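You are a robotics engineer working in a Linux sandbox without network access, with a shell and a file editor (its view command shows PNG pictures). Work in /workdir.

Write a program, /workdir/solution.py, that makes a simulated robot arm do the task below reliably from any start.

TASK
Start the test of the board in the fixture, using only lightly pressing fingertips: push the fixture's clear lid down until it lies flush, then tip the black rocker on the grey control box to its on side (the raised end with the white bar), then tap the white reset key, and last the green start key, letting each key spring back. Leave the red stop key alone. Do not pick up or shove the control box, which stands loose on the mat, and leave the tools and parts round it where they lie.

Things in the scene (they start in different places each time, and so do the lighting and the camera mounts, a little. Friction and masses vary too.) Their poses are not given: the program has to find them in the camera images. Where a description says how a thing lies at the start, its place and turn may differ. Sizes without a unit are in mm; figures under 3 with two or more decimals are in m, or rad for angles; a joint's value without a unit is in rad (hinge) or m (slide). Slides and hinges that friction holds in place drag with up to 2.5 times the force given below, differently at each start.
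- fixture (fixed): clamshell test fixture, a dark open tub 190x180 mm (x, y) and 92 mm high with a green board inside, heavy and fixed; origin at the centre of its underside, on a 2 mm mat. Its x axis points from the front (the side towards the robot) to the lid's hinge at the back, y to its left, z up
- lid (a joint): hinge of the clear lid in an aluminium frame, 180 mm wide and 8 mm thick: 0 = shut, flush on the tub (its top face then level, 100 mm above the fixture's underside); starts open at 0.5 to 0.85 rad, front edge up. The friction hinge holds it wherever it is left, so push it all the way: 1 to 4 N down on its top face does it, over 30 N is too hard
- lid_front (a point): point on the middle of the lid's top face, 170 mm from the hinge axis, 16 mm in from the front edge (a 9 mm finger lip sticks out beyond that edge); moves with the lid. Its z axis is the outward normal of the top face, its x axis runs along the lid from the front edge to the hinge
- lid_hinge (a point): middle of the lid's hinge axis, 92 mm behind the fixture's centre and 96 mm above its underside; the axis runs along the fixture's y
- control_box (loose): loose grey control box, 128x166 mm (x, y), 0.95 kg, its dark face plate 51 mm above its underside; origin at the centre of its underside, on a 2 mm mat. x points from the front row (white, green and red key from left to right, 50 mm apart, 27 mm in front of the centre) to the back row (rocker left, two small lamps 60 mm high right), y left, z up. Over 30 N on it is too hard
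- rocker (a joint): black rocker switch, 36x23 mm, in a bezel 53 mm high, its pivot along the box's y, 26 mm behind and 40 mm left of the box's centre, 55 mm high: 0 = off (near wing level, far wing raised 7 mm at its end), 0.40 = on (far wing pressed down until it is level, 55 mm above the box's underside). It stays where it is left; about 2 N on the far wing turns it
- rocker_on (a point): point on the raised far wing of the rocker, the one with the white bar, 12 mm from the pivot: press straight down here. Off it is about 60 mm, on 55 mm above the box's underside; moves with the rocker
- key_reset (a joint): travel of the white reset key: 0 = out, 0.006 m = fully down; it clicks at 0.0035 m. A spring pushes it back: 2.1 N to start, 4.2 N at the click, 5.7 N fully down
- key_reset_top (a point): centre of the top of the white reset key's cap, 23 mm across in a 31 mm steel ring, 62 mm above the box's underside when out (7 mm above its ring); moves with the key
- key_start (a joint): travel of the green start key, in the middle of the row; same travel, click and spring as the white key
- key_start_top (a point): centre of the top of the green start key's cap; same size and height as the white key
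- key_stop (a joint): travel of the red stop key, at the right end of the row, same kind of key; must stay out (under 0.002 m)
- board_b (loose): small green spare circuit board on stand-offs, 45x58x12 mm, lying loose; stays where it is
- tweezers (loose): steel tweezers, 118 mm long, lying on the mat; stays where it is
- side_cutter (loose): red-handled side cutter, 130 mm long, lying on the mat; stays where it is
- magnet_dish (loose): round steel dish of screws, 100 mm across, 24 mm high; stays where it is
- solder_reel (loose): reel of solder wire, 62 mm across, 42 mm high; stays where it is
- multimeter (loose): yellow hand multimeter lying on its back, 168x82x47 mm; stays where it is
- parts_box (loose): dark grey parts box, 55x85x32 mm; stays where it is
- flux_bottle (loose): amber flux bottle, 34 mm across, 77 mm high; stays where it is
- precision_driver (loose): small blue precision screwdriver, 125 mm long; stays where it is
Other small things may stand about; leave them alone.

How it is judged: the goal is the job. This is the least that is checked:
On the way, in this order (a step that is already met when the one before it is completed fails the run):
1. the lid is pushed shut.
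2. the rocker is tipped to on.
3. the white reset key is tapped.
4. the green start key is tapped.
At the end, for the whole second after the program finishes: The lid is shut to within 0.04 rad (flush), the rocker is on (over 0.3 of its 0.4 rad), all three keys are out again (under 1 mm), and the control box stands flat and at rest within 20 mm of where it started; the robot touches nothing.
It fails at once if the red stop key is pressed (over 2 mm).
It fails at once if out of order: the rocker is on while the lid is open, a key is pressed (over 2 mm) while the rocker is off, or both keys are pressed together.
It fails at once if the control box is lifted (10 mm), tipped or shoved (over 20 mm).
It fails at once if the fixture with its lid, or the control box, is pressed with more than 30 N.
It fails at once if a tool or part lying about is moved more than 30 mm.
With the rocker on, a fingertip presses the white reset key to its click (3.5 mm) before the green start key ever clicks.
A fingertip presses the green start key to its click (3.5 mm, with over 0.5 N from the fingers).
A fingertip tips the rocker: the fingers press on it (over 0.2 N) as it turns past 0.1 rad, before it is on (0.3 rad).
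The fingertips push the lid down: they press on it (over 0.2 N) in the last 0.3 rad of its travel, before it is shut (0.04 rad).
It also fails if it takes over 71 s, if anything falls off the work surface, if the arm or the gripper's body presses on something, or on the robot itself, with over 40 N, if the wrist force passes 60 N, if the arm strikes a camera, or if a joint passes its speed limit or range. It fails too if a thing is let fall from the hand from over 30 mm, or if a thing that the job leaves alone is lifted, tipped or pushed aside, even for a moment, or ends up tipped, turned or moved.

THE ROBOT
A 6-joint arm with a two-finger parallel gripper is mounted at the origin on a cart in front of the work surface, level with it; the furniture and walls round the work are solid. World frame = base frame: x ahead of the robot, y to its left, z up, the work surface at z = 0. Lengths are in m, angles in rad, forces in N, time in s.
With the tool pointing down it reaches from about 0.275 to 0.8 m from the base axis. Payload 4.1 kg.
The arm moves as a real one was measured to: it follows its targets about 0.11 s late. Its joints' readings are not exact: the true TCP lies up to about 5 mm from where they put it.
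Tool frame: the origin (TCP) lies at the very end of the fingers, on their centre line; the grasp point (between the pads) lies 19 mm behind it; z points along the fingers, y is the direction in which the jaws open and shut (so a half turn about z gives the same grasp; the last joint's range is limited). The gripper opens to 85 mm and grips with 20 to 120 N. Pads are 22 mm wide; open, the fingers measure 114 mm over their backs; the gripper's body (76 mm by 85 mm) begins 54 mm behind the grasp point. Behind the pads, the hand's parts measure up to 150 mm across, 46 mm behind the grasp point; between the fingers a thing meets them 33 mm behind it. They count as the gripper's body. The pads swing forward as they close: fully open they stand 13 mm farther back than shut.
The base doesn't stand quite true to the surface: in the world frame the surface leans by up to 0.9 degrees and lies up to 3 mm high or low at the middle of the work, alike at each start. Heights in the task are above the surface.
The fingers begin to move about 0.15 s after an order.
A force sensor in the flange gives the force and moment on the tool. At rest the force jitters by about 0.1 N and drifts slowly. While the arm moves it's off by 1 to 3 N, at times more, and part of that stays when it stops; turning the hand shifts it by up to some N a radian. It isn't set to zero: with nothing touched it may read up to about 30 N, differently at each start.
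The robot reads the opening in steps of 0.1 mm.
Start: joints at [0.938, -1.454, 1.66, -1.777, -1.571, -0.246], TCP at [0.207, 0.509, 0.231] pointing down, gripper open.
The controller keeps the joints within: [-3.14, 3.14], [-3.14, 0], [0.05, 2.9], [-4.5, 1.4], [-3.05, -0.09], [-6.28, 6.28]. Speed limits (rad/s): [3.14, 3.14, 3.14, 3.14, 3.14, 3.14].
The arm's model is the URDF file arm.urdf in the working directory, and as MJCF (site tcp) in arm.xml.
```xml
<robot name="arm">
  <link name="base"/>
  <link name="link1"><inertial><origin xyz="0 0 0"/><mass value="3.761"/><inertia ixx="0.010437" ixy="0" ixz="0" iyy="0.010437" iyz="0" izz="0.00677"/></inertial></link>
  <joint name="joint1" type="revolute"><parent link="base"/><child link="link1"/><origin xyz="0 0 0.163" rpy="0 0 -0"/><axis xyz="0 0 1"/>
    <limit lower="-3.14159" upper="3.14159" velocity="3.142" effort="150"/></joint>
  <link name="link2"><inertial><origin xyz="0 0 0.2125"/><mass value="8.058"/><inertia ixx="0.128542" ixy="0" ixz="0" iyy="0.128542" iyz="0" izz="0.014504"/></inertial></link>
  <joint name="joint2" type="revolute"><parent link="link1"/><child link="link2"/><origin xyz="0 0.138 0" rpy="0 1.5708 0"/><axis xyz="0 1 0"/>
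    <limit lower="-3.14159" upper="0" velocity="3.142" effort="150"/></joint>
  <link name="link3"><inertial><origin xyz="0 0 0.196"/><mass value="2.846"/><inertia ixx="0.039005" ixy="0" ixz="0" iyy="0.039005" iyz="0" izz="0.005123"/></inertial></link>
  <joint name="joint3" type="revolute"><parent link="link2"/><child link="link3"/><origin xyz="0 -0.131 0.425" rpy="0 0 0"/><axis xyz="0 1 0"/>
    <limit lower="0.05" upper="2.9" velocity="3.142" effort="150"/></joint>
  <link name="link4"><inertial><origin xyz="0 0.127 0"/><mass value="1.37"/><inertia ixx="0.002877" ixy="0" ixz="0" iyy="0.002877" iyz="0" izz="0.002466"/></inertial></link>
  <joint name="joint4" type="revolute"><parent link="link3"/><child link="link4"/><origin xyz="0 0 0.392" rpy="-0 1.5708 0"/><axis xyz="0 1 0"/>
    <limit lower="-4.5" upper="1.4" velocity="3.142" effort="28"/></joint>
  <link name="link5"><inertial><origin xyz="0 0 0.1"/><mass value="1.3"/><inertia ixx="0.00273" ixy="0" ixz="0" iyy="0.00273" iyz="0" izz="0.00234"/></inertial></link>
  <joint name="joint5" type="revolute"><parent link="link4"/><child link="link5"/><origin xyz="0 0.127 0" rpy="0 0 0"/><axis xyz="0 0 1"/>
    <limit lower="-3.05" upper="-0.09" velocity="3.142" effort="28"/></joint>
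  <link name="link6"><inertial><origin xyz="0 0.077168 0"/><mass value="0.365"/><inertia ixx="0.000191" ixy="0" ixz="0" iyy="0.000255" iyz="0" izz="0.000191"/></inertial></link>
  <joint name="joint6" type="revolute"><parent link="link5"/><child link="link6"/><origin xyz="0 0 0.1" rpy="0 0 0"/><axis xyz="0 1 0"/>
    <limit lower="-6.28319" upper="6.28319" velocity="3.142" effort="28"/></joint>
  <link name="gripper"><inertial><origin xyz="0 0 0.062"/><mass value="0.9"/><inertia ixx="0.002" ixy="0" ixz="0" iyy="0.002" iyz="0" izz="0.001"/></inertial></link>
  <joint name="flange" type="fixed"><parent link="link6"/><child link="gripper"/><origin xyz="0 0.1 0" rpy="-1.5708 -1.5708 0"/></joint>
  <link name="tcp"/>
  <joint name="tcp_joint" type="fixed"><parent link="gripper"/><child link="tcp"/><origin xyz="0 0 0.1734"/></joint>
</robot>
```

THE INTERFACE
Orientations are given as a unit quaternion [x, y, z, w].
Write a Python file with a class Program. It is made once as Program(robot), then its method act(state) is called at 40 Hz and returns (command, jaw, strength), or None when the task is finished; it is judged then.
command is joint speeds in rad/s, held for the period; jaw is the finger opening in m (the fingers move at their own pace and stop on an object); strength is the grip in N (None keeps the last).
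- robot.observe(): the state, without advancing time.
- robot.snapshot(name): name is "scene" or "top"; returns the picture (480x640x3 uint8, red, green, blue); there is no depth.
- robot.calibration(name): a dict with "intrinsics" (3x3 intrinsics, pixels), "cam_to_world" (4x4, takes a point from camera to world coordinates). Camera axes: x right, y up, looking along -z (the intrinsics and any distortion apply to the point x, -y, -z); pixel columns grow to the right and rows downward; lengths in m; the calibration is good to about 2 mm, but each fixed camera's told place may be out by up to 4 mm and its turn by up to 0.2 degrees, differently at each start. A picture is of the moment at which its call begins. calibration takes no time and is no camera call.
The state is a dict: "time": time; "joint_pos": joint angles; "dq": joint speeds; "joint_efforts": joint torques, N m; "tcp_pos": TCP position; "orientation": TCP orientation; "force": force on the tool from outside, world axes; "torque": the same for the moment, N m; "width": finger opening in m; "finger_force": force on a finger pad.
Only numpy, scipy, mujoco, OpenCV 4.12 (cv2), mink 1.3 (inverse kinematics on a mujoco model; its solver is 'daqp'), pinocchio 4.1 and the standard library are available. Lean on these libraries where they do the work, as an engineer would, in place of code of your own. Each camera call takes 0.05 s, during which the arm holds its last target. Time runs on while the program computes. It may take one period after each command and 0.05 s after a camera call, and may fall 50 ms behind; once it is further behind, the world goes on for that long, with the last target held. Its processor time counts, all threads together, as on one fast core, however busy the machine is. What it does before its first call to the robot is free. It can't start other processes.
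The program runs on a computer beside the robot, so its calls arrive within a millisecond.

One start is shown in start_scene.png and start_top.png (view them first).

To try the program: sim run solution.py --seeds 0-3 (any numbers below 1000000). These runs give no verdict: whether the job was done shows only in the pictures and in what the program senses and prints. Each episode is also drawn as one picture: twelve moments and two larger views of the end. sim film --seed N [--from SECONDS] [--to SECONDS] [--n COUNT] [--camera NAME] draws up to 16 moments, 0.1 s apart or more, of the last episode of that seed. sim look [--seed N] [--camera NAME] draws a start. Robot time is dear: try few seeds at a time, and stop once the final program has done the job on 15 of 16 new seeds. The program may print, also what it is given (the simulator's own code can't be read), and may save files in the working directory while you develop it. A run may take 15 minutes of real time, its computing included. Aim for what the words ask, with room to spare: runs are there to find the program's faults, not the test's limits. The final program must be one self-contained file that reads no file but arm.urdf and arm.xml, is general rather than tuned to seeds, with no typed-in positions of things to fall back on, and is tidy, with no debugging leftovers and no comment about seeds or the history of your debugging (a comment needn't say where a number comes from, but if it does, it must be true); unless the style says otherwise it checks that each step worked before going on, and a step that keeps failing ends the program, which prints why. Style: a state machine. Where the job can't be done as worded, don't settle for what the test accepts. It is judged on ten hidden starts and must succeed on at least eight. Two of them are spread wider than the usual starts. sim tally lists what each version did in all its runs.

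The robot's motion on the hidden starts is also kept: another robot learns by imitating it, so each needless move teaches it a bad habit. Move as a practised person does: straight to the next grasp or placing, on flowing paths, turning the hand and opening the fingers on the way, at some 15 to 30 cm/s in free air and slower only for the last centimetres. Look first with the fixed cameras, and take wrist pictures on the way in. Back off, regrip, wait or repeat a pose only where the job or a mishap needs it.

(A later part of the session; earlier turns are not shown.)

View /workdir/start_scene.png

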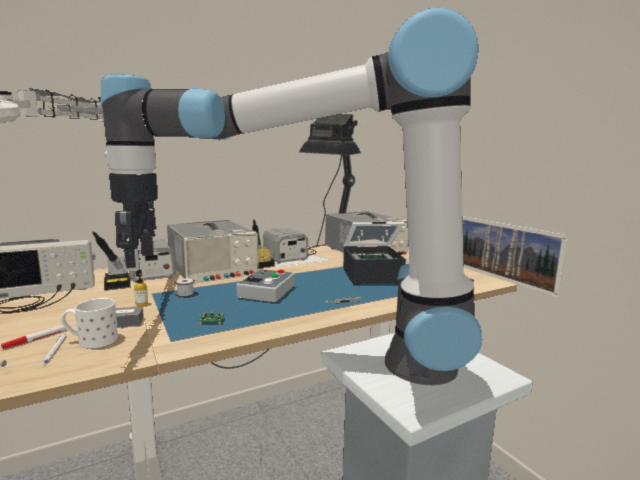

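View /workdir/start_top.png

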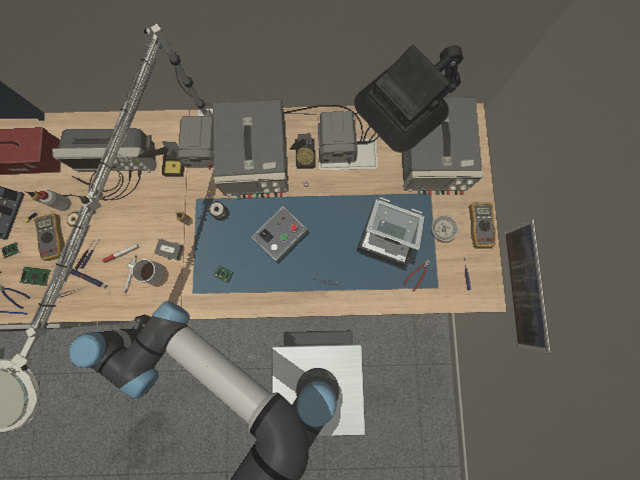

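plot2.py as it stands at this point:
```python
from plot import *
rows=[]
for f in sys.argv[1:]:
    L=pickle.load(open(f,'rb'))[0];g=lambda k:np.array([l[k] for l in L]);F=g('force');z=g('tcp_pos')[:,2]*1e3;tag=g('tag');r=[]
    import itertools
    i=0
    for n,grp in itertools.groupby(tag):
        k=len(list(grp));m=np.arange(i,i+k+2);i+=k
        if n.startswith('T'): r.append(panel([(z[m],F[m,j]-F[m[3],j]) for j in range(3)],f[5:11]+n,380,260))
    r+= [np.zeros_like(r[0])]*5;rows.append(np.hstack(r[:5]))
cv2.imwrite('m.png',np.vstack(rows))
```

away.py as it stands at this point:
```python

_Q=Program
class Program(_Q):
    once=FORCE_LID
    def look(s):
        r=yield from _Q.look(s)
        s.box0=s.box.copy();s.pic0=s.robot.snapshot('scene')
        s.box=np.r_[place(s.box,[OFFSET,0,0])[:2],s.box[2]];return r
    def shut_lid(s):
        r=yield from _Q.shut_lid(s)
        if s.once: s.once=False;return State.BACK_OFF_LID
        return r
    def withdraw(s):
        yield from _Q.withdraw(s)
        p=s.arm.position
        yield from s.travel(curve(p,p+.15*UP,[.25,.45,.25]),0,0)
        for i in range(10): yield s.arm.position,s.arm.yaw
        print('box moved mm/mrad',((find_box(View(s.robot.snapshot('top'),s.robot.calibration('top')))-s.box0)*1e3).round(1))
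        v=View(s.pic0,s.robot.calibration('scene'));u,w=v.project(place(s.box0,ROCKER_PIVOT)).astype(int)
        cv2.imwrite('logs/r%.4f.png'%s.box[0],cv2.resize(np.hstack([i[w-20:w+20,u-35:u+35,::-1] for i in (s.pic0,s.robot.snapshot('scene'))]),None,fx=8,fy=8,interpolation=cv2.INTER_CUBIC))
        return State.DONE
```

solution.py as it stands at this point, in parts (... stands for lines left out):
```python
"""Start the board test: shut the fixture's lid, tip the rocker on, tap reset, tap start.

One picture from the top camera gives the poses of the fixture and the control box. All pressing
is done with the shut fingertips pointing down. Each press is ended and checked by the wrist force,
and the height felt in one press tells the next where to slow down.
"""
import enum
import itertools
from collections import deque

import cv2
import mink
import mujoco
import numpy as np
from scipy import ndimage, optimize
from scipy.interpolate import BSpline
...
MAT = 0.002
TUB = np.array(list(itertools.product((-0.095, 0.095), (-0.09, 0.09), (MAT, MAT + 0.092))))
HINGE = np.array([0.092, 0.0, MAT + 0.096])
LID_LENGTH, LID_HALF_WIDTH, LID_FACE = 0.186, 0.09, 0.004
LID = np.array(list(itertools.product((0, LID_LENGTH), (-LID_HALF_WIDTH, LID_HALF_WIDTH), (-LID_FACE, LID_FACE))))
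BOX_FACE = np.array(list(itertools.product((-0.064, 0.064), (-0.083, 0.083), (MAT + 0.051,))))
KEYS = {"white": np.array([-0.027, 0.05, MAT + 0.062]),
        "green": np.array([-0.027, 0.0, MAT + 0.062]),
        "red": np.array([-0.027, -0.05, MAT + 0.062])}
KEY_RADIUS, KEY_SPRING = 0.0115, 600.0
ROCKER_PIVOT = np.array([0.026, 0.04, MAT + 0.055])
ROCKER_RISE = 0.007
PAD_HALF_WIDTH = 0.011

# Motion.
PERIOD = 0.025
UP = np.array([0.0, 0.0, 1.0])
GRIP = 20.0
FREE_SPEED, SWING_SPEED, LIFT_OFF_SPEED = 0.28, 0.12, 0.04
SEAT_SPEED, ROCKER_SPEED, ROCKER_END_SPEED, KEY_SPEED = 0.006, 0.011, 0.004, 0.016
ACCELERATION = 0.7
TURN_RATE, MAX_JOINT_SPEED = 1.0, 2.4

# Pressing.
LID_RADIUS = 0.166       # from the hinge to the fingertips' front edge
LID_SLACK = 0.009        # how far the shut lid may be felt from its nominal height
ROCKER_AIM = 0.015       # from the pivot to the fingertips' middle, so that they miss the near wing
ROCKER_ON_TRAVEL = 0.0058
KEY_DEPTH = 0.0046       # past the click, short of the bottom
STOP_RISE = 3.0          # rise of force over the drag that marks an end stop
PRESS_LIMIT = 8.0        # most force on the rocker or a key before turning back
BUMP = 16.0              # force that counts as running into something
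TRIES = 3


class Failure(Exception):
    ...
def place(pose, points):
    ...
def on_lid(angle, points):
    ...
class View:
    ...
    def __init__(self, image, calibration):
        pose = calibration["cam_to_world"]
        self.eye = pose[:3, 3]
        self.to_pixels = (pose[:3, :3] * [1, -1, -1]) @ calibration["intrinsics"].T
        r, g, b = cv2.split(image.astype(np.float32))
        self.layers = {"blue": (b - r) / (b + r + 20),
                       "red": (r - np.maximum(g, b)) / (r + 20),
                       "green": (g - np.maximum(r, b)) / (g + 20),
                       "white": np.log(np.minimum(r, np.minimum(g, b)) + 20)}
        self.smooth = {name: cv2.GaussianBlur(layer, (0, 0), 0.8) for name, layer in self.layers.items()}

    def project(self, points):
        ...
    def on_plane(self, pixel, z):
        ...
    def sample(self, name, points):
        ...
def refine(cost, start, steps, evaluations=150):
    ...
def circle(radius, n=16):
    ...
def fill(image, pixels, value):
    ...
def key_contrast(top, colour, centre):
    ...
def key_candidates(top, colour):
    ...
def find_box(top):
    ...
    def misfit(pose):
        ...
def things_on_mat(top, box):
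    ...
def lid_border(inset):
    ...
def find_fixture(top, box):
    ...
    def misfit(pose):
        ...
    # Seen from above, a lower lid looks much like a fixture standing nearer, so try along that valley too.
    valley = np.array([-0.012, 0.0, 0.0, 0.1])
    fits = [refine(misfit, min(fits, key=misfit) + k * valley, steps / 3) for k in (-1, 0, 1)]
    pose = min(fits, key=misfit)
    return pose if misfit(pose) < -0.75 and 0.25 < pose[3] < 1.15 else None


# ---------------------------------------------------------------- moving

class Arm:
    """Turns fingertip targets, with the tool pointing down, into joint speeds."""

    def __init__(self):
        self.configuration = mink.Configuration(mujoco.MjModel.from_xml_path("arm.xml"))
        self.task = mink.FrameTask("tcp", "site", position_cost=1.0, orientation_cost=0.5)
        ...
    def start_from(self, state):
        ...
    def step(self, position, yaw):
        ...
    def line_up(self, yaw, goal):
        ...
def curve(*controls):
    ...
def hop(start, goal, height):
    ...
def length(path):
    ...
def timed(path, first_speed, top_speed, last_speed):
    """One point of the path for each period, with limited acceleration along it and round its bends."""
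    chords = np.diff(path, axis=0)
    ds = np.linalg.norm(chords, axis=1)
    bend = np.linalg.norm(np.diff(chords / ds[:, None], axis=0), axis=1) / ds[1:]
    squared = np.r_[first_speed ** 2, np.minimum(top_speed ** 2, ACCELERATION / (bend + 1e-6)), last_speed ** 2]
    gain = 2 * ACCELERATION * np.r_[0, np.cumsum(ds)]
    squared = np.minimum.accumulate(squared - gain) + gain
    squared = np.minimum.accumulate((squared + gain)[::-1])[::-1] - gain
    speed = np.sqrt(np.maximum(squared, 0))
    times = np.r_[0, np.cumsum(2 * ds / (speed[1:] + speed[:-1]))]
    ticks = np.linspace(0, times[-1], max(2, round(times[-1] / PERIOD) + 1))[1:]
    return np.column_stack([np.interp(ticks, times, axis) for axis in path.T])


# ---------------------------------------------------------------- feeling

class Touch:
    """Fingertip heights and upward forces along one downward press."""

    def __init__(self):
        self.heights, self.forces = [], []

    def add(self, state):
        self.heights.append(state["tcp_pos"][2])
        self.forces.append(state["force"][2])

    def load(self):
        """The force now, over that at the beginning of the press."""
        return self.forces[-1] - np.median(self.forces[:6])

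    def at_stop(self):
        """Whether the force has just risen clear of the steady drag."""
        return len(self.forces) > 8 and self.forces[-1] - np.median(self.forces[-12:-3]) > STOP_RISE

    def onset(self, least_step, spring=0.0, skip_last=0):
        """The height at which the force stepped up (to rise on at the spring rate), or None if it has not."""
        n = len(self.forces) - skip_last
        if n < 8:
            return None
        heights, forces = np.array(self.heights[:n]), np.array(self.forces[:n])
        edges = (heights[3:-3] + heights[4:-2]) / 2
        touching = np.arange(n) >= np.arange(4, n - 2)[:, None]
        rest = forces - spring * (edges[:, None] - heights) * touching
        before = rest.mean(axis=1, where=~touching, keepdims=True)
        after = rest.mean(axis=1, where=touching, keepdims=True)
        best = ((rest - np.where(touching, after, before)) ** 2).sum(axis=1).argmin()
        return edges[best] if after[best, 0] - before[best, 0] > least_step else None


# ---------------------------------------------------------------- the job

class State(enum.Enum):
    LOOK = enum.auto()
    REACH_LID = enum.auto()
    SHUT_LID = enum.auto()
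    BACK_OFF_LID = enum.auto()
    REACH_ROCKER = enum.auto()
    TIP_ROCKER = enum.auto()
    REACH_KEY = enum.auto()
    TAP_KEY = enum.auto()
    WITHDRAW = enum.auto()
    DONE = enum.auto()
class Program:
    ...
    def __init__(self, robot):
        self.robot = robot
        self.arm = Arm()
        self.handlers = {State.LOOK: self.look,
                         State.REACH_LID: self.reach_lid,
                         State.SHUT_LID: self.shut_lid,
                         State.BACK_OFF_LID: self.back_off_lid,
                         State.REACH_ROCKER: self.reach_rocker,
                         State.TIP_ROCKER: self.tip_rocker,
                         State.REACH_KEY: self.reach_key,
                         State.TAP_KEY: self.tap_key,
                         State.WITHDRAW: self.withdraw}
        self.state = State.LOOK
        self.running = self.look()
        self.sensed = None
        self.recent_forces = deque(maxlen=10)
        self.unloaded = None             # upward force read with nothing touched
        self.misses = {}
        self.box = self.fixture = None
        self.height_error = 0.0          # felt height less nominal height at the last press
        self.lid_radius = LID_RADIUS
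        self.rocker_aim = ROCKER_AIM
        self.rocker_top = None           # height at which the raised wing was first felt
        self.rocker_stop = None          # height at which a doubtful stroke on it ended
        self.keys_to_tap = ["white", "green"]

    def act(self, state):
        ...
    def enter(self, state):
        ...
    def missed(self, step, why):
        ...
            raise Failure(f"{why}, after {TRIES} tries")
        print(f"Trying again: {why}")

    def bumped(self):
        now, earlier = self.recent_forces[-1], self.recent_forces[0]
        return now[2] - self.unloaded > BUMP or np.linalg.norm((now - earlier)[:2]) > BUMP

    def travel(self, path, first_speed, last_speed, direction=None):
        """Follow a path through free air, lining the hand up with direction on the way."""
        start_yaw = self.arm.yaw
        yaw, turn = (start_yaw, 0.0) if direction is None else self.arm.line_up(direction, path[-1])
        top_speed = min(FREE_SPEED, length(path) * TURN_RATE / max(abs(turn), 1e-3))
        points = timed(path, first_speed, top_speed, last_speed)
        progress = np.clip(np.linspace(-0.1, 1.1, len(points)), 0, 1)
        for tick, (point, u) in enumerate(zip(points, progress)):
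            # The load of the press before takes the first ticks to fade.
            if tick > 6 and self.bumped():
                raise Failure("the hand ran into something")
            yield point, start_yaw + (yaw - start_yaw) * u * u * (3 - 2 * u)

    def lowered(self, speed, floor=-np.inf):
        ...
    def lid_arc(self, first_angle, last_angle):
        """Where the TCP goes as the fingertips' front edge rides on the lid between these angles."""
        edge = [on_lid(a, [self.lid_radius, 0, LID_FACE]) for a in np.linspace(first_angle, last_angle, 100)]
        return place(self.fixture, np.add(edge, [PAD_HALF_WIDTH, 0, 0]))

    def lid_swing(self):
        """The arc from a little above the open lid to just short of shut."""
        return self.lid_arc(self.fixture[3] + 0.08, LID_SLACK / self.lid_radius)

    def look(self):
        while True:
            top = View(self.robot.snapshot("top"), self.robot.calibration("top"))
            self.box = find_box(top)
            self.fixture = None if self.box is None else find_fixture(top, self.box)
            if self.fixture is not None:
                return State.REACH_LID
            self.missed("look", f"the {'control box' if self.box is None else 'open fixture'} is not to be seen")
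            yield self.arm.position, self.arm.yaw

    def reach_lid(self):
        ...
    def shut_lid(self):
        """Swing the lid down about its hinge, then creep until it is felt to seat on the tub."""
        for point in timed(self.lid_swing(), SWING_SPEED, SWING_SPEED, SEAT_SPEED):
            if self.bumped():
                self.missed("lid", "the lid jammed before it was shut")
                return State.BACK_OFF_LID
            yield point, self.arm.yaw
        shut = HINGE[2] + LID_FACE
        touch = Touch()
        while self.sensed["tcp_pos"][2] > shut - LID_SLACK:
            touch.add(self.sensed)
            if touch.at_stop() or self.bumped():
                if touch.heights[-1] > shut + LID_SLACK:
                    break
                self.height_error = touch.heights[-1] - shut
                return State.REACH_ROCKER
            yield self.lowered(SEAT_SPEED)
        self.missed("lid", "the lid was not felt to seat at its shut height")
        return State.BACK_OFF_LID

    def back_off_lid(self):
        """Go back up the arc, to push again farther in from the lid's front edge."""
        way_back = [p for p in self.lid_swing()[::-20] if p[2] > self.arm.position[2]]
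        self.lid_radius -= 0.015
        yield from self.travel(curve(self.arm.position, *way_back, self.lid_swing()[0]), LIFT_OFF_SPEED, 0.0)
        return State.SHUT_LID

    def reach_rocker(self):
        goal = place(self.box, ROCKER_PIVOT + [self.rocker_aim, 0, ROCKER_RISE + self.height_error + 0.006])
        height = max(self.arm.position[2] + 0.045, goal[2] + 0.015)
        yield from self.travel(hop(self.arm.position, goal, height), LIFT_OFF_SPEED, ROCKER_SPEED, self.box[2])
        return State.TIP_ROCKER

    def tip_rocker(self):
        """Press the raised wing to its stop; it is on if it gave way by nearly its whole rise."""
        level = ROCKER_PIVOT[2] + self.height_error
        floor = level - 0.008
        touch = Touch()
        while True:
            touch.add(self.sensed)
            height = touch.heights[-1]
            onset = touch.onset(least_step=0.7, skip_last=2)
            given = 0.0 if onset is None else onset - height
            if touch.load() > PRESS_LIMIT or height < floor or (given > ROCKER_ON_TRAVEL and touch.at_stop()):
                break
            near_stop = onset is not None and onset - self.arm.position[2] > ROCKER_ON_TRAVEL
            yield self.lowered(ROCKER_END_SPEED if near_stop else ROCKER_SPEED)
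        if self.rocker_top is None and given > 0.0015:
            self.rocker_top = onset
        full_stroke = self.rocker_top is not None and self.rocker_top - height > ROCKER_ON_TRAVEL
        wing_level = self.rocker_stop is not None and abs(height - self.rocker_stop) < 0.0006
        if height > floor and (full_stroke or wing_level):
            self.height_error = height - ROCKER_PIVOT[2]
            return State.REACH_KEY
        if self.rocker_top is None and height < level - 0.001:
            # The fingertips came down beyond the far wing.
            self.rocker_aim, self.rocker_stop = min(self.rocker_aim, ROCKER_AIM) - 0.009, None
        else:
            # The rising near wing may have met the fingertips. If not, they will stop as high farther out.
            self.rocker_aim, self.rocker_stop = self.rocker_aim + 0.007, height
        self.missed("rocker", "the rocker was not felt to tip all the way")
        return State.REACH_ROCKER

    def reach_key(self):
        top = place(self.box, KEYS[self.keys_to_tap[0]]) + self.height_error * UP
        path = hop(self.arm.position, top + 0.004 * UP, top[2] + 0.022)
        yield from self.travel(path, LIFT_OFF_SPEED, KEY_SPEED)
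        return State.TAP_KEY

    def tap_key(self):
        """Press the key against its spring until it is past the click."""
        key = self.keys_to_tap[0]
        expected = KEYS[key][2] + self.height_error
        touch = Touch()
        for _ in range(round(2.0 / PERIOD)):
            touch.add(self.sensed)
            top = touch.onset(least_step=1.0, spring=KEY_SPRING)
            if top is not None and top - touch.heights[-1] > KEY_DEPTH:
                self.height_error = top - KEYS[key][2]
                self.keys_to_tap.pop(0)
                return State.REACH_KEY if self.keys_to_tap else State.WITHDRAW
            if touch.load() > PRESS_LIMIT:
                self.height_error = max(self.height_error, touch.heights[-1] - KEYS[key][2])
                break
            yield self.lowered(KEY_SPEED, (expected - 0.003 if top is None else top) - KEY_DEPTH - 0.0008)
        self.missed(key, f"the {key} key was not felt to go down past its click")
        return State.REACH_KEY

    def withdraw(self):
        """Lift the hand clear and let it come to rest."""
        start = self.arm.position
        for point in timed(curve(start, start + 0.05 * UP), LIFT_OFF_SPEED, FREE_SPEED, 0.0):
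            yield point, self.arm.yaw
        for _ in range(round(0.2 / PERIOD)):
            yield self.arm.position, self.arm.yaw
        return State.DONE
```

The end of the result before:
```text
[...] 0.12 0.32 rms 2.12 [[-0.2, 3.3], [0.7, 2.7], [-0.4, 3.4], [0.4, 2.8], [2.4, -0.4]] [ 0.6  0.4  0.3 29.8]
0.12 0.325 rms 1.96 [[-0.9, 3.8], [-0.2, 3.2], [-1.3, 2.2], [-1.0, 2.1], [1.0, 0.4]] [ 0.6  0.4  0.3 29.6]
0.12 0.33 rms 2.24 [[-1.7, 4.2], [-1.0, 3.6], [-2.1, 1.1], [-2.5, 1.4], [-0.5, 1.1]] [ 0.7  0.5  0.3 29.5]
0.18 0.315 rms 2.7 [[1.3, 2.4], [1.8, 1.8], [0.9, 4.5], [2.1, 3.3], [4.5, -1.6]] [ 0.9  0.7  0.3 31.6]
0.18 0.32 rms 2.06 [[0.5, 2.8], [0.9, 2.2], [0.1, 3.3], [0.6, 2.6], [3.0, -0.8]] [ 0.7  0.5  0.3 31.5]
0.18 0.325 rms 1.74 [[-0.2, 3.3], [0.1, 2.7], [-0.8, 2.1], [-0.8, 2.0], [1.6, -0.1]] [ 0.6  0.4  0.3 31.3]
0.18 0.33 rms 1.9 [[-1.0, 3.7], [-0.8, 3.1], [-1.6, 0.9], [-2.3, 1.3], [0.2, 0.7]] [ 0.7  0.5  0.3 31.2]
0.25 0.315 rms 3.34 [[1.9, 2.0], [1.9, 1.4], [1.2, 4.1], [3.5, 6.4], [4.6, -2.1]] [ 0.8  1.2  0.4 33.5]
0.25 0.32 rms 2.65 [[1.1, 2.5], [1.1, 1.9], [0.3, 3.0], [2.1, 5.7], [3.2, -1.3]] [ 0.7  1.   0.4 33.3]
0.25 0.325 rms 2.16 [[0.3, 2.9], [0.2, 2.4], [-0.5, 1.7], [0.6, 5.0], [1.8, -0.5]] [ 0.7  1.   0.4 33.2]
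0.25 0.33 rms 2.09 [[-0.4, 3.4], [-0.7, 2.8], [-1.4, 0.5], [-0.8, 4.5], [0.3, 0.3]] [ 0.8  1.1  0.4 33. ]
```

```bash
cd /workdir; python - <<'E'
s=open('solution.py').read()
def rep(a,b):
    global s
    assert s.count(a)==1,a
    s=s.replace(a,b)
rep('''One picture from the top camera gives the poses of the fixture and the control box. All pressing
is done with the shut fingertips pointing down. Each press is ended and checked by the wrist force,
and the height felt in one press tells the next where to slow down.''','''One picture from the top camera gives the poses of the fixture and the control box; a second one, on
the way down to the rocker, shows the wrist and so takes out most of the camera's and the arm's errors.
All pressing is done with the shut fingertips pointing down. Each press is ended and checked by the
wrist force, and the height felt in one press tells the next where to slow down.''')
rep('''PAD_HALF_WIDTH = 0.011
''','''
# The hand: half the flat of the fingertips, and the round blue wrist cap on the tool's axis.
TIP_HALF_WIDTH = 0.007
CAP_HEIGHT, CAP_RADIUS = 0.325, 0.031
''')
rep("[PAD_HALF_WIDTH, 0, 0]","[TIP_HALF_WIDTH, 0, 0]")
rep("FREE_SPEED, SWING_SPEED, LIFT_OFF_SPEED = 0.28, 0.12, 0.04","FREE_SPEED, SWING_SPEED, SIGHTING_SPEED, LIFT_OFF_SPEED = 0.28, 0.12, 0.06, 0.04")
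rep("LID_RADIUS = 0.166 ","LID_RADIUS = 0.168 ")
rep('''ROCKER_ON_TRAVEL = 0.0058
''','''ROCKER_STROKE = 0.0058   # least stroke of the wing's end that counts as on
HEIGHT_SLACK = 0.0025    # how far a height may be felt from what the press before foretold
''')
rep('''        r, g, b = cv2.split(image.astype(np.float32))
''','''        self.image = image.astype(np.float32)
        r, g, b = cv2.split(self.image)
''')
rep('''# ---------------------------------------------------------------- moving
''','''def find_hand_offset(top, tcp):
    """How far from the joints' account the camera sees the wrist cap, or None if it is not plainly seen."""
    cap, half = tcp + CAP_HEIGHT * UP, 25
    pixel = top.project(cap).round()
    patch = cv2.getRectSubPix(top.image, (2 * half + 1, 2 * half + 1), tuple(pixel))
    colour = np.median(patch[half - 3:half + 4, half - 3:half + 4], axis=(0, 1))
    alike = (np.abs(patch - colour) < 0.18 * colour).all(axis=2)
    labels, _ = ndimage.label(ndimage.binary_opening(alike, np.ones((3, 3))))
    disc = ndimage.binary_fill_holes(labels == labels[half, half])
    centre = pixel - half + ndimage.center_of_mass(disc)[::-1]
    seen = top.on_plane(centre, cap[2])
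    radius = np.linalg.norm(top.on_plane(centre + [np.sqrt(disc.sum() / np.pi), 0], cap[2]) - seen)
    return seen - cap if abs(radius - CAP_RADIUS) < 0.004 and np.linalg.norm(seen - cap) < 0.016 else None


# ---------------------------------------------------------------- moving
''')
a=s.index('    def onset(');b=s.index('# ---------------------------------------------------------------- the job')
s=s[:a]+'''    def onset(self, expected, least_step, spring=0.0, skip_last=0):
        """The height near expected at which the force stepped up (to rise on at the spring rate), or None."""
        n = len(self.forces) - skip_last
        heights, forces = np.array(self.heights[:n]), np.array(self.forces[:n])
        edges = (heights[3:-3] + heights[4:-2]) / 2
        edges = edges[(np.abs(edges - expected) < HEIGHT_SLACK) & (heights[3:-3] > heights[4:-2])]
        if not len(edges):
            return None
        depths = edges[:, None] - heights
        touching = depths > 0
        rest = forces - spring * depths * touching
        before = rest.mean(axis=1, where=~touching, keepdims=True)
        after = rest.mean(axis=1, where=touching, keepdims=True)
        best = ((rest - np.where(touching, after, before)) ** 2).sum(axis=1).argmin()
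        return edges[best] if after[best, 0] - before[best, 0] > least_step else None


'''+s[b:]
rep('''    TIP_ROCKER = enum''','''    SIGHT_HAND = enum.auto()
    TIP_ROCKER = enum''')
rep('''                         State.TIP_ROCKER:''','''                         State.SIGHT_HAND: self.sight_hand,
                         State.TIP_ROCKER:''')
rep('''        self.height_error = 0.0 ''','''        self.hand_offset = np.zeros(3)   # the hand as the top camera sees it, less as the joints put it
        self.height_error = 0.0 ''')
rep('''    def look(self):
        while True:
            top = View(self.robot.snapshot("top"), self.robot.calibration("top"))
''','''    def on_box(self, point):
        """The TCP target that puts the fingertips on a point of the control box."""
        return place(self.box, point) - self.hand_offset + self.height_error * UP

    def over_rocker(self, clearance):
        return self.on_box(ROCKER_PIVOT + [self.rocker_aim, 0, ROCKER_RISE + clearance])

    def top_view(self):
        return View(self.robot.snapshot("top"), self.robot.calibration("top"))

    def look(self):
        while True:
            top = self.top_view()
''')
a=s.index('    def reach_rocker(');b=s.index('    def withdraw(')
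s=s[:a]+'''    def reach_rocker(self):
        goal = self.over_rocker(0.022)
        height = max(self.arm.position[2] + 0.045, goal[2] + 0.015)
        yield from self.travel(hop(self.arm.position, goal, height), LIFT_OFF_SPEED, SIGHTING_SPEED, self.box[2])
        return State.SIGHT_HAND

    def sight_hand(self):
        """See where the hand really is, and correct the aim on the rest of the way down."""
        tcp = np.array(self.robot.observe()["tcp_pos"])
        offset = find_hand_offset(self.top_view(), tcp)
        if offset is None:
            print("The wrist cap is not plainly seen; keeping the aim as it is")
        else:
            self.hand_offset = offset
        start, goal = self.arm.position, self.over_rocker(0.005)
        path = curve(start, start - 0.006 * UP, goal + 0.006 * UP, goal)
        yield from self.travel(path, SIGHTING_SPEED, ROCKER_SPEED, top_speed=SIGHTING_SPEED)
        return State.TIP_ROCKER

    def tip_rocker(self):
        """Press the raised wing to its stop; it is on if it gave way by nearly its whole rise and lies level."""
        level = ROCKER_PIVOT[2] + self.height_error
        touch = Touch()
        stopped = False
        while not stopped and self.sensed["tcp_pos"][2] > level - 0.008:
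            touch.add(self.sensed)
            height = touch.heights[-1]
            onset = touch.onset(level + ROCKER_RISE, least_step=0.8, skip_last=2)
            end_zone = level + HEIGHT_SLACK if onset is None else onset - ROCKER_STROKE
            stopped = touch.load() > PRESS_LIMIT or (height < end_zone and touch.at_stop())
            if not stopped:
                yield self.lowered(ROCKER_END_SPEED if self.arm.position[2] < end_zone else ROCKER_SPEED)
        if self.rocker_top is None:
            self.rocker_top = onset
        full_stroke = self.rocker_top is not None and self.rocker_top - height > ROCKER_STROKE
        as_before = self.rocker_stop is not None and abs(height - self.rocker_stop) < 0.0006
        if stopped and height < level + HEIGHT_SLACK and (full_stroke or as_before):
            self.height_error = height - ROCKER_PIVOT[2]
            return State.REACH_KEY
        if self.rocker_top is None and height < level - 0.0015:
            # The fingertips came down beyond the far wing.
            self.rocker_aim, self.rocker_stop = min(self.rocker_aim, ROCKER_AIM) - 0.009, None
        else:
            # They may have been too near the pivot. If the wing is level, they will stop as high farther out.
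            self.rocker_aim, self.rocker_stop = self.rocker_aim + 0.007, height
        self.missed("rocker", "the rocker was not felt to tip all the way")
        return State.REACH_ROCKER

    def reach_key(self):
        top = self.on_box(KEYS[self.keys_to_tap[0]])
        yield from self.travel(hop(self.arm.position, top + 0.004 * UP, top[2] + 0.022), LIFT_OFF_SPEED, KEY_SPEED)
        return State.TAP_KEY

    def tap_key(self):
        """Press the key against its spring until it is past the click."""
        key = self.keys_to_tap[0]
        expected = self.on_box(KEYS[key])[2]
        touch = Touch()
        for _ in range(round(1.5 / PERIOD)):
            touch.add(self.sensed)
            top = touch.onset(expected, least_step=1.0, spring=KEY_SPRING)
            if top is not None and top - touch.heights[-1] > KEY_DEPTH:
                self.height_error = top - KEYS[key][2]
                self.keys_to_tap.pop(0)
                return State.REACH_KEY if self.keys_to_tap else State.WITHDRAW
            if touch.load() > PRESS_LIMIT:
                break
            yield self.lowered(KEY_SPEED, (expected if top is None else top) - KEY_DEPTH - 0.0008)
        self.missed(key, f"the {key} key was not felt to go down past its click")
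        return State.REACH_KEY

'''+s[b:]
rep("last_speed, direction=None):","last_speed, direction=None, top_speed=FREE_SPEED):")
rep("top_speed = min(FREE_SPEED, length","top_speed = min(top_speed, length")
open('solution.py','w').write(s)
E
# the test offset is put on the rocker aim only
cat > away.py <<'E'

_Q=Program
class Program(_Q):
    def look(s):
        r=yield from _Q.look(s)
        s.box0=s.box.copy();s.pic0=s.robot.snapshot('scene');return r
    def over_rocker(s,c): return _Q.over_rocker(s,c)+place([0,0,s.box[2]],[OFFSET,0,0])
    def withdraw(s):
        yield from _Q.withdraw(s)
        p=s.arm.position
        yield from s.travel(curve(p,p+.15*UP,[.25,.45,.25]),0,0)
        for i in range(10): yield s.arm.position,s.arm.yaw
        print('hand',(s.hand_offset*1e3).round(1),'box moved mm/mrad',((find_box(s.top_view())-s.box0)*1e3).round(1))
        v=View(s.pic0,s.robot.calibration('scene'));u,w=v.project(place(s.box0,ROCKER_PIVOT)).astype(int)
        cv2.imwrite('logs/r%.4f.png'%(s.box[0]+OFFSET),cv2.resize(np.hstack([i[w-14:w+14,u-35:u+35,::-1] for i in (s.pic0,s.robot.snapshot('scene'))]),None,fx=8,fy=8,interpolation=cv2.INTER_CUBIC))
        s.box[0]+=OFFSET
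        return State.DONE
E
rm logs/*; (cat solution.py logger.py; sed 's/OFFSET/-0.013/' away.py) > t3.py; (cat solution.py logger.py; sed 's/OFFSET/0.014/' away.py) > t4.py
sim run t3.py --seeds 4,8| grep -v drawn; sim run t4.py --seeds 4,8| grep -v drawn; python plot2.py logs/*.pkl
python -c "
import cv2,glob,numpy as np
cv2.imwrite('m2.png',np.vstack([cv2.imread(f) for f in sorted(glob.glob('logs/r*'))]))"
```

View /workdir/m.png

View /workdir/m2.png

```text
seed 4: ran (20.66 s, 0.11 s of it while the program computed)
  peaks (forces smoothed over 0.04 s; joint_speed as a share of its limit): {'wrist_N': 17.91, 'joint_speed': 0.26}
  printed:
    Trying again: the rocker was not felt to tip all the way
    Trying again: the rocker was not felt to tip all the way
    hand [-6.9  4.1 -0. ] box moved mm/mrad [ 0.  -0.2  3. ]
    logs/0.4824.pkl [0.482 0.234 2.988] [ 0.537 -0.178  0.054  0.802]
seed 8: ran (21.93 s, 0.06 s of it while the program computed)
  peaks (forces smoothed over 0.04 s; joint_speed as a share of its limit): {'wrist_N': 10.78, 'joint_speed': 0.43}
  printed:
    Trying again: the rocker was not felt to tip all the way
    Trying again: the rocker was not felt to tip all the way
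    hand [-3.7  4.4  0. ] box moved mm/mrad [0. 0. 0.]
    logs/0.5636.pkl [ 0.564  0.134 -0.665] [ 0.537 -0.213  0.208  0.605]
2 run
seed 4: ran (19.76 s, 0.11 s of it while the program computed)
  peaks (forces smoothed over 0.04 s; joint_speed as a share of its limit): {'wrist_N': 12.59, 'joint_speed': 0.26}
  printed:
    Trying again: the rocker was not felt to tip all the way
    hand [-7.2  4.1  0. ] box moved mm/mrad [-0.  0. -0.]
    logs/0.5094.pkl [0.509 0.234 2.988] [ 0.537 -0.178  0.054  0.802]
seed 8: ran (20.16 s, 0.06 s of it while the program computed)
  peaks (forces smoothed over 0.04 s; joint_speed as a share of its limit): {'wrist_N': 8.95, 'joint_speed': 0.43}
  printed:
    Trying again: the rocker was not felt to tip all the way
    hand [-3.3  4.6 -0. ] box moved mm/mrad [0. 0. 0.]
    logs/0.5906.pkl [ 0.591  0.134 -0.665] [ 0.537 -0.213  0.208  0.605]
2 run
```

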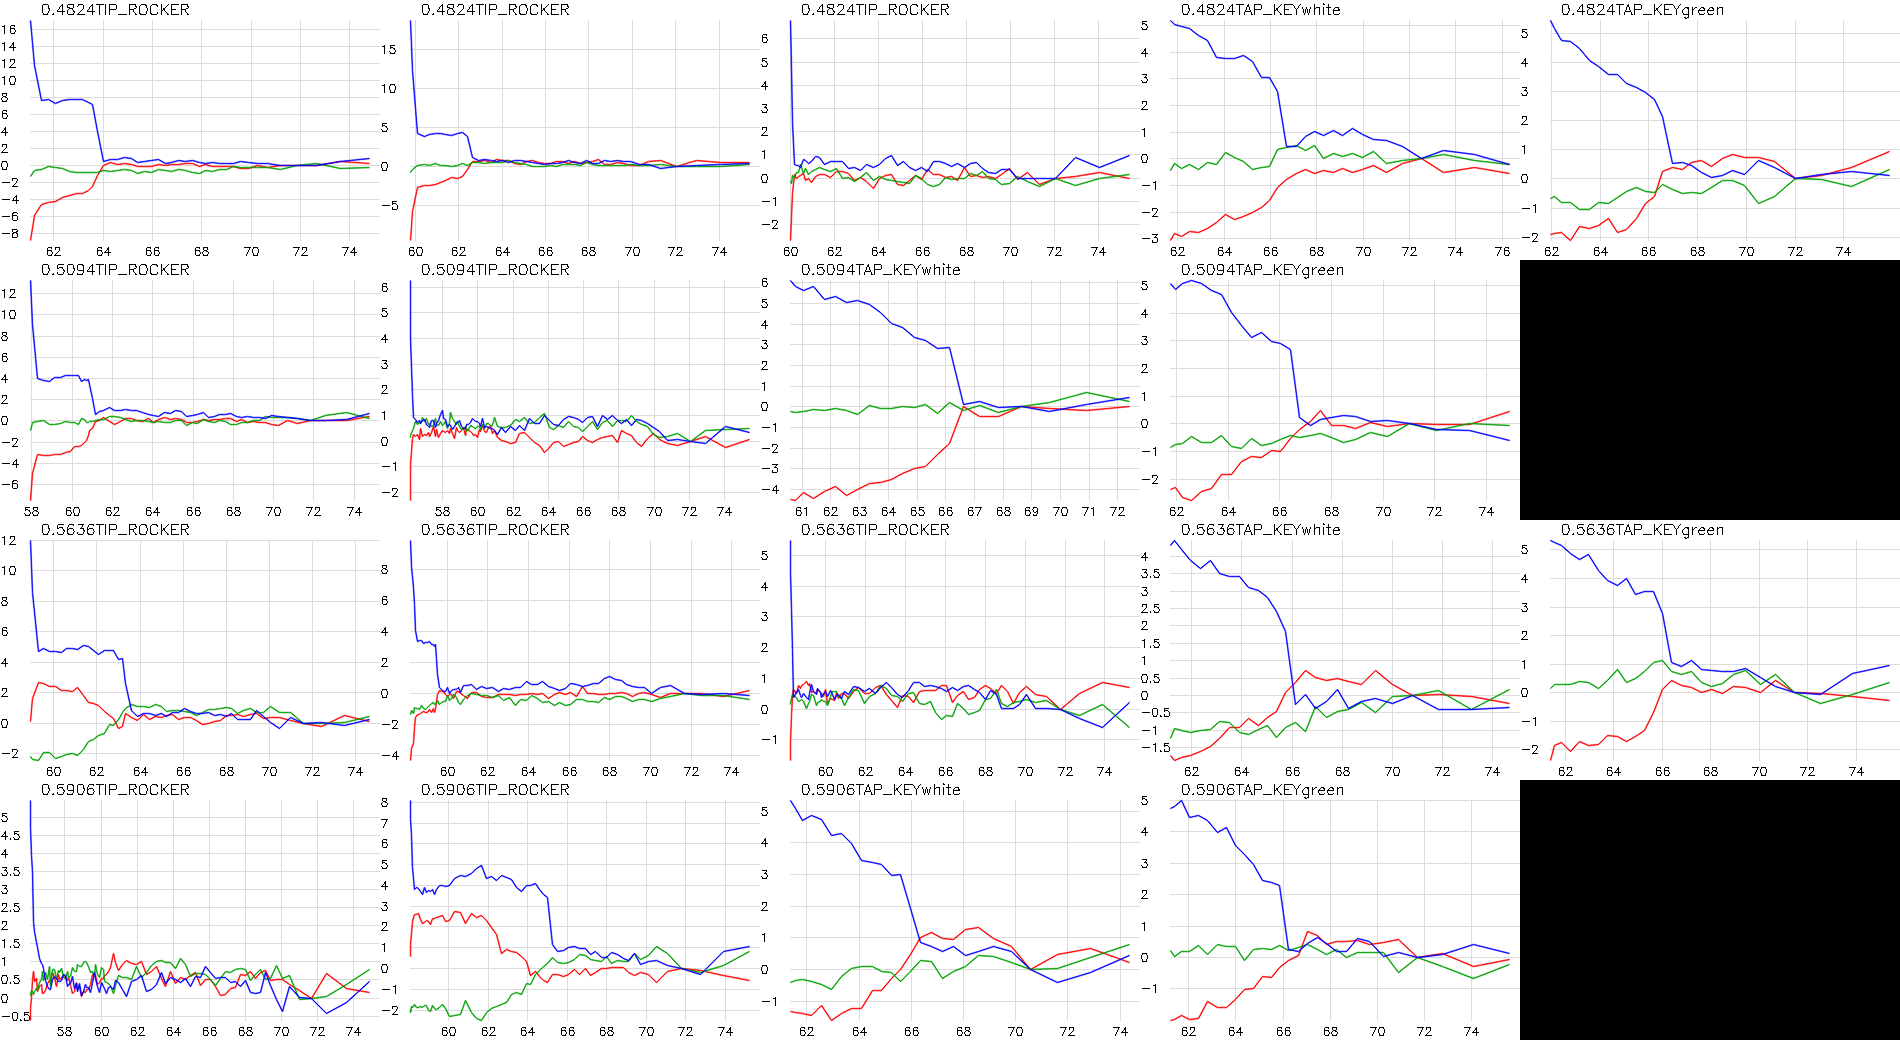

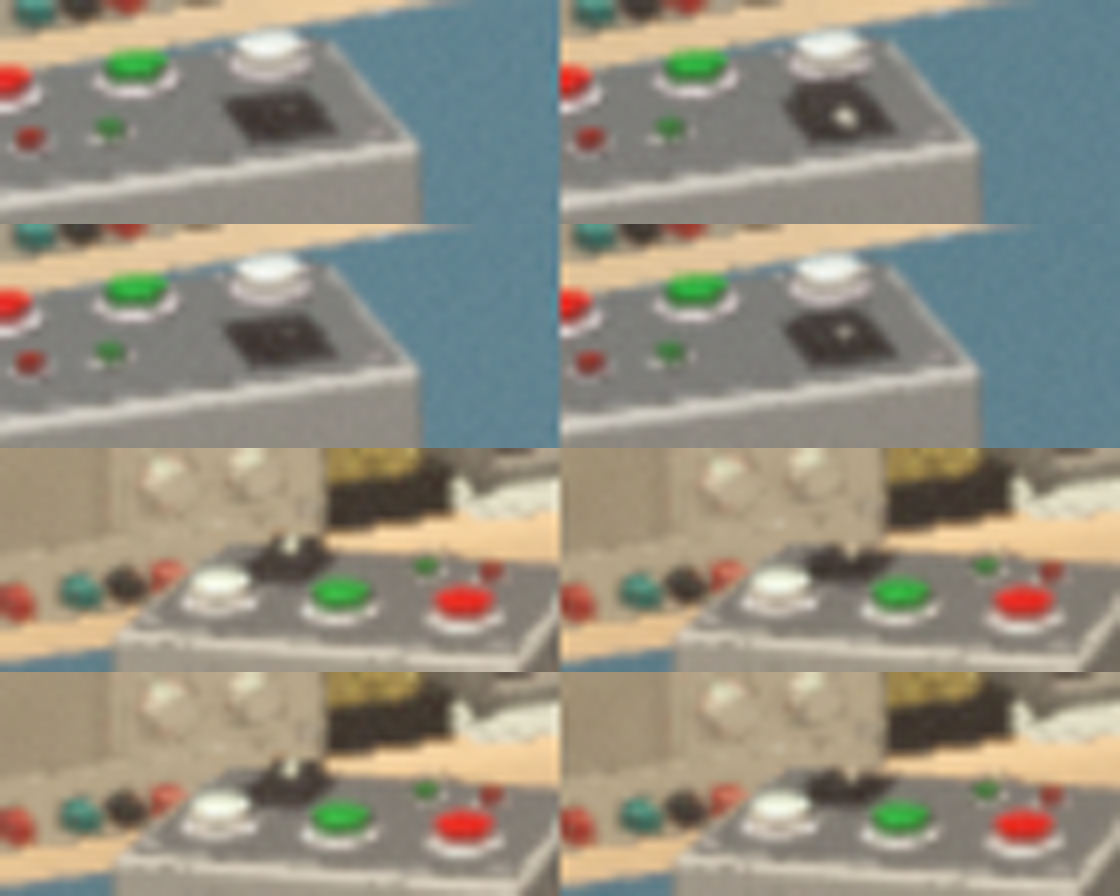

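```bash
cd /workdir; python - <<'E'
s=open('solution.py').read()
def rep(a,b):
    global s
    assert s.count(a)==1,a
    s=s.replace(a,b)
rep('''    def onset(self, expected, least_step, spring=0.0, skip_last=0):
        """The height near expected at which''','''    def onset(self, highest, least_step, spring=0.0, skip_last=0):
        """The height, below highest, at which''')
rep("(np.abs(edges - expected) < HEIGHT_SLACK)","(edges < highest)")
rep("touch.onset(expected, least","touch.onset(expected + 0.0035, least")
a=s.index('    def tip_rocker(');b=s.index('    def reach_key(')
s=s[:a]+'''    def tip_rocker(self):
        """Press the raised wing to its stop.

        It is on if it gave way by nearly its whole rise in one stroke, or if two presses at different
        distances from the pivot both stop at the height of the level wing.
        """
        level = ROCKER_PIVOT[2] + self.height_error
        touch = Touch()
        while True:
            touch.add(self.sensed)
            height = touch.heights[-1]
            onset = touch.onset(level + ROCKER_RISE + HEIGHT_SLACK, least_step=0.8, skip_last=2)
            full_stroke = onset is not None and onset - height > ROCKER_STROKE
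            if touch.load() > PRESS_LIMIT or (full_stroke and touch.at_stop()) or height < level - 0.008:
                break
            creep_from = level + HEIGHT_SLACK if onset is None else max(onset - ROCKER_STROKE, level + 0.001)
            yield self.lowered(ROCKER_END_SPEED if self.arm.position[2] < creep_from else ROCKER_SPEED)
        as_before = self.rocker_stop is not None and abs(height - self.rocker_stop) < 0.0006
        if abs(height - level) < HEIGHT_SLACK and (full_stroke or as_before):
            self.height_error = height - ROCKER_PIVOT[2]
            return State.REACH_KEY
        self.missed("rocker", "the rocker was not felt to tip all the way")
        # A low stop means that the fingertips went past the wing's end; otherwise they were too near the pivot.
        if height < level - 0.001:
            self.rocker_shift = -abs(self.rocker_shift)
        self.rocker_aim += self.rocker_shift
        self.rocker_stop = height
        return State.REACH_ROCKER

'''+s[b:]
rep('''        self.rocker_top = None           # height at which the raised wing was first felt
''','''        self.rocker_shift = 0.006        # change of aim after a doubtful stroke
''')
rep("height at which a doubtful stroke on it ended","height at which that stroke ended")
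rep("TRIES = 3","TRIES = 4")
open('solution.py','w').write(s)
E
rm logs/*; (cat solution.py logger.py; sed 's/OFFSET/-0.013/' away.py) > t3.py; (cat solution.py logger.py; sed 's/OFFSET/0.014/' away.py) > t4.py
sim run t3.py --seeds 8| grep -v drawn; sim run t4.py --seeds 4| grep -v drawn; python plot2.py logs/*.pkl
python -c "
import cv2,glob,numpy as np
a=cv2.imread('m.png');b=np.vstack([cv2.imread(f) for f in sorted(glob.glob('logs/r*'))]);cv2.imwrite('m.png',np.vstack([a,np.pad(b,((0,0),(0,a.shape[1]-b.shape[1]),(0,0)))]))"
```

View /workdir/m.png

```text
seed 8: ran (22.4 s, 0.17 s of it while the program computed)
  peaks (forces smoothed over 0.04 s; joint_speed as a share of its limit): {'wrist_N': 9.91, 'joint_speed': 0.43}
  printed:
    Trying again: the rocker was not felt to tip all the way
    Trying again: the rocker was not felt to tip all the way
    hand [-3.6  8.8  0. ] box moved mm/mrad [-0.1 -0.1  4.2]
    logs/0.5636.pkl [ 0.564  0.134 -0.665] [ 0.537 -0.213  0.208  0.605]
1 run
seed 4: ran (22.03 s, 0.11 s of it while the program computed)
  peaks (forces smoothed over 0.04 s; joint_speed as a share of its limit): {'wrist_N': 10.92, 'joint_speed': 0.26}
  printed:
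    Trying again: the rocker was not felt to tip all the way
    Trying again: the rocker was not felt to tip all the way
    Trying again: the rocker was not felt to tip all the way
    Giving up in TIP_ROCKER: the rocker was not felt to tip all the way, after 4 tries
    hand [-7.   4.2  0. ] box moved mm/mrad [ 0.  -0.1  0.1]
    logs/0.5094.pkl [0.509 0.234 2.988] [ 0.537 -0.178  0.054  0.802]
1 run
```

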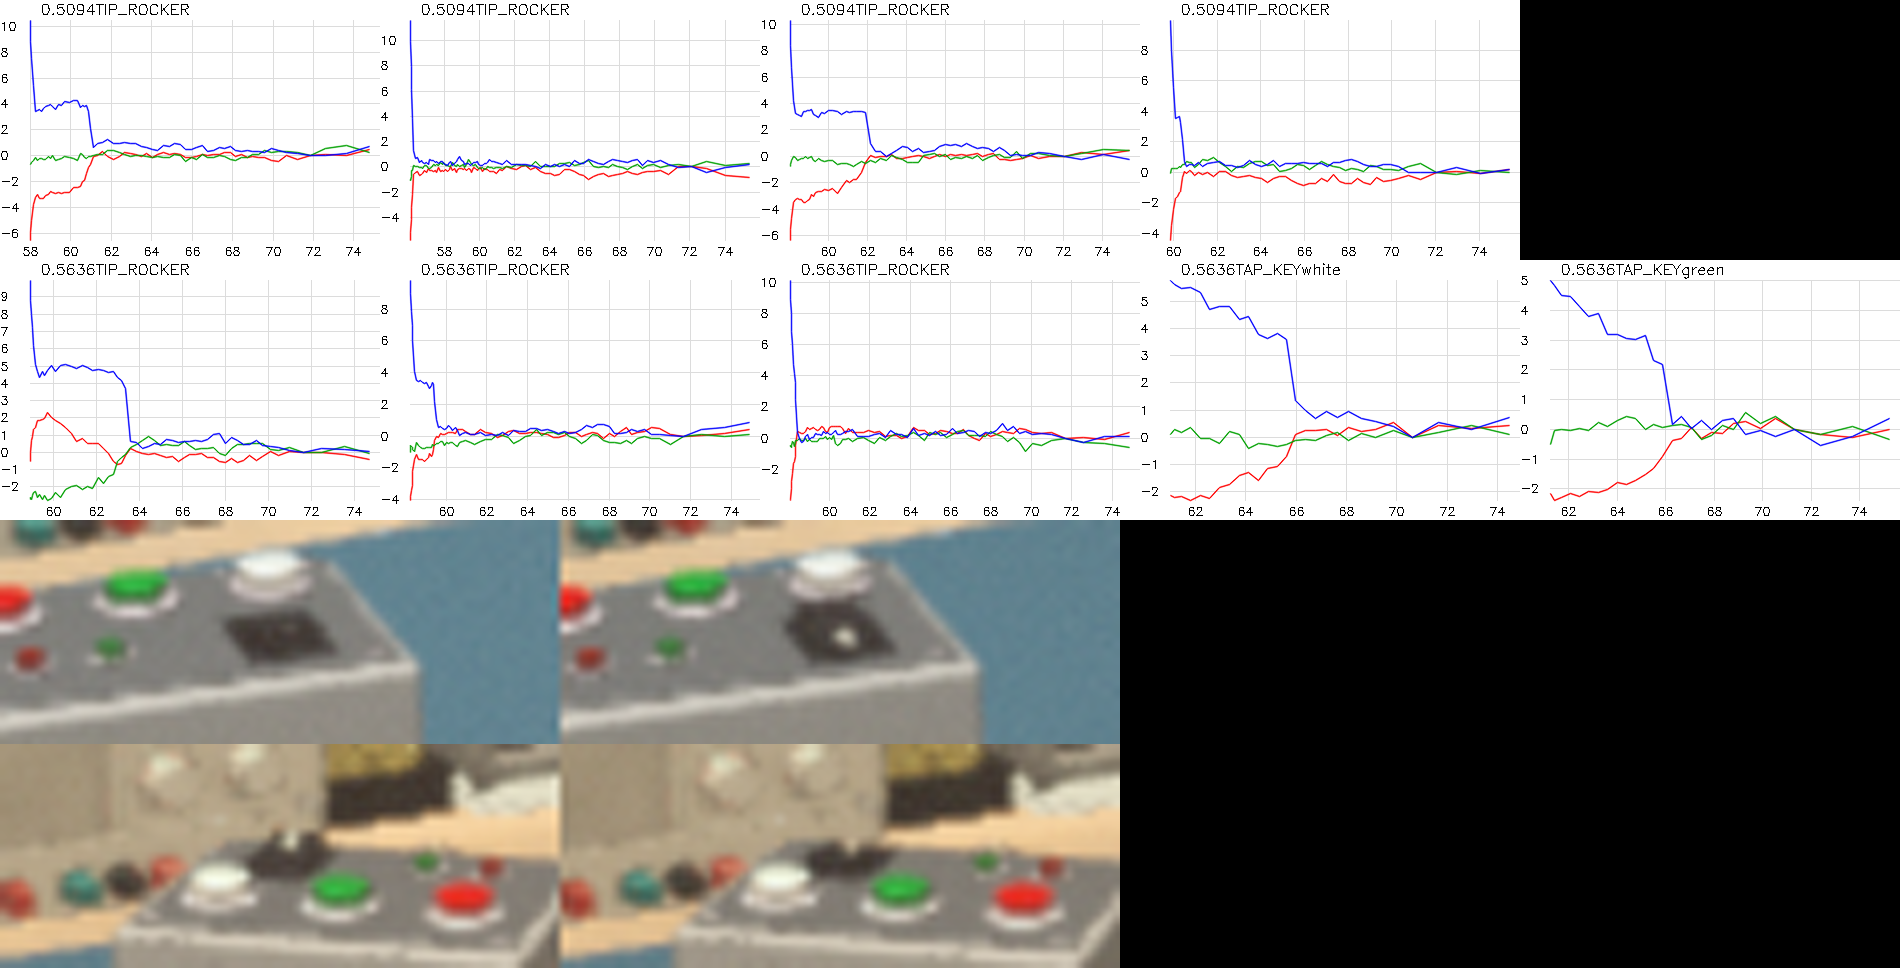

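```bash
cd /workdir; python - <<'E'
s=open('solution.py').read()
def rep(a,b):
    global s
    assert s.count(a)==1,a
    s=s.replace(a,b)
rep('''    labels, _ = ndimage.label(ndimage.binary_opening(alike, np.ones((3, 3))))
    disc = ndimage.binary_fill_holes(labels == labels[half, half])
''','''    alike &= np.ptp((patch + 1) / (colour + 1), axis=2) < 0.12
    round_brush = cv2.getStructuringElement(cv2.MORPH_ELLIPSE, (13, 13))
    labels, _ = ndimage.label(ndimage.binary_opening(ndimage.binary_fill_holes(alike), round_brush))
    disc = labels == labels[half, half]
''')
rep("< 0.004 and np.linalg.norm(seen","< 0.003 and np.linalg.norm(seen")
rep("HEIGHT_SLACK = 0.0025 ","HEIGHT_SLACK = 0.003  ")
rep('''                self.height_error = touch.heights[-1] - shut
''','''                self.height_error = touch.heights[-1] - shut
                print(f"Lid shut: seated {self.height_error * 1000:+.1f} mm from its nominal height")
''')
rep('''            self.height_error = height - ROCKER_PIVOT[2]
''','''            self.height_error = height - ROCKER_PIVOT[2]
            evidence = f"a stroke of {(onset - height) * 1000:.1f} mm" if full_stroke else "two equal stops"
            print(f"Rocker on: {evidence}, ending {(height - level) * 1000:+.1f} mm from the foretold height")
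''')
rep('''                self.keys_to_tap.pop(0)
''','''                self.keys_to_tap.pop(0)
                print(f"Tapped the {key} key: {(top - touch.heights[-1]) * 1000:.1f} mm, {touch.load():.1f} N")
''')
open('solution.py','w').write(s)
E
python - <<'E'
from solution import *
import pickle,glob,time
for f in sorted(glob.glob('gt/*')):
    pics,b,e=pickle.load(open(f,'rb'));t=time.process_time()
    o=[find_hand_offset(View(im,cal),st['tcp_pos']) for im,cal,st in pics]
    print([None if x is None else ((x+e)[:2]*1e3).round(1).tolist() for x in o],(time.process_time()-t)/5)
E
sim run solution.py --seeds 100-103 | grep -v drawn
```

```text
[[-0.6, 3.9], [0.4, 3.5], [-1.1, 3.3], [-1.0, 3.2], [0.8, 3.0]] 0.016510029400000015
[[0.2, 2.9], [-0.5, 3.1], [0.2, 2.5], [0.8, 3.0], [-0.4, 3.0]] 0.012763651399999975
[[-0.7, 2.1], [-1.4, 1.9], [-0.4, 3.2], [-1.4, 2.4], [-1.3, 1.0]] 0.014243824799999994
[[-0.6, 2.2], [-0.0, 1.6], [-1.8, 2.4], [-1.2, 1.4], [-0.6, 1.3]] 0.013604890400000036
[[1.9, -0.4], [1.3, -0.2], [2.6, 0.1], [1.9, 0.6], [-0.3, 0.0]] 0.012456663399999979
seed 100: ran (14.32 s, 0.12 s of it while the program computed)
  peaks (forces smoothed over 0.04 s; joint_speed as a share of its limit): {'wrist_N': 8.03, 'joint_speed': 0.21}
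  printed:
    Lid shut: seated +1.4 mm from its nominal height
    Rocker on: a stroke of 6.9 mm, ending +0.0 mm from the foretold height
    Tapped the white key: 4.8 mm, 5.1 N
    Tapped the green key: 4.6 mm, 5.3 N
seed 101: ran (14.84 s, 0.12 s of it while the program computed)
  peaks (forces smoothed over 0.04 s; joint_speed as a share of its limit): {'wrist_N': 9.29, 'joint_speed': 0.27}
  printed:
    Lid shut: seated +0.1 mm from its nominal height
    Rocker on: a stroke of 7.0 mm, ending +1.9 mm from the foretold height
    Tapped the white key: 4.8 mm, 5.5 N
    Tapped the green key: 4.8 mm, 5.6 N
seed 102: ran (13.12 s, 0.12 s of it while the program computed)
  peaks (forces smoothed over 0.04 s; joint_speed as a share of its limit): {'wrist_N': 9.05, 'joint_speed': 0.19}
  printed:
    Lid shut: seated +1.9 mm from its nominal height
    Rocker on: a stroke of 7.0 mm, ending -0.3 mm from the foretold height
    Tapped the white key: 4.6 mm, 5.2 N
    Tapped the green key: 4.7 mm, 5.1 N
seed 103: ran (14.77 s, 0.15 s of it while the program computed)
  peaks (forces smoothed over 0.04 s; joint_speed as a share of its limit): {'wrist_N': 5.96, 'joint_speed': 0.4}
  printed:
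    Lid shut: seated +1.4 mm from its nominal height
    Rocker on: a stroke of 6.9 mm, ending +0.1 mm from the foretold height
    Tapped the white key: 4.8 mm, 5.4 N
    Tapped the green key: 4.6 mm, 4.4 N
4 run
```

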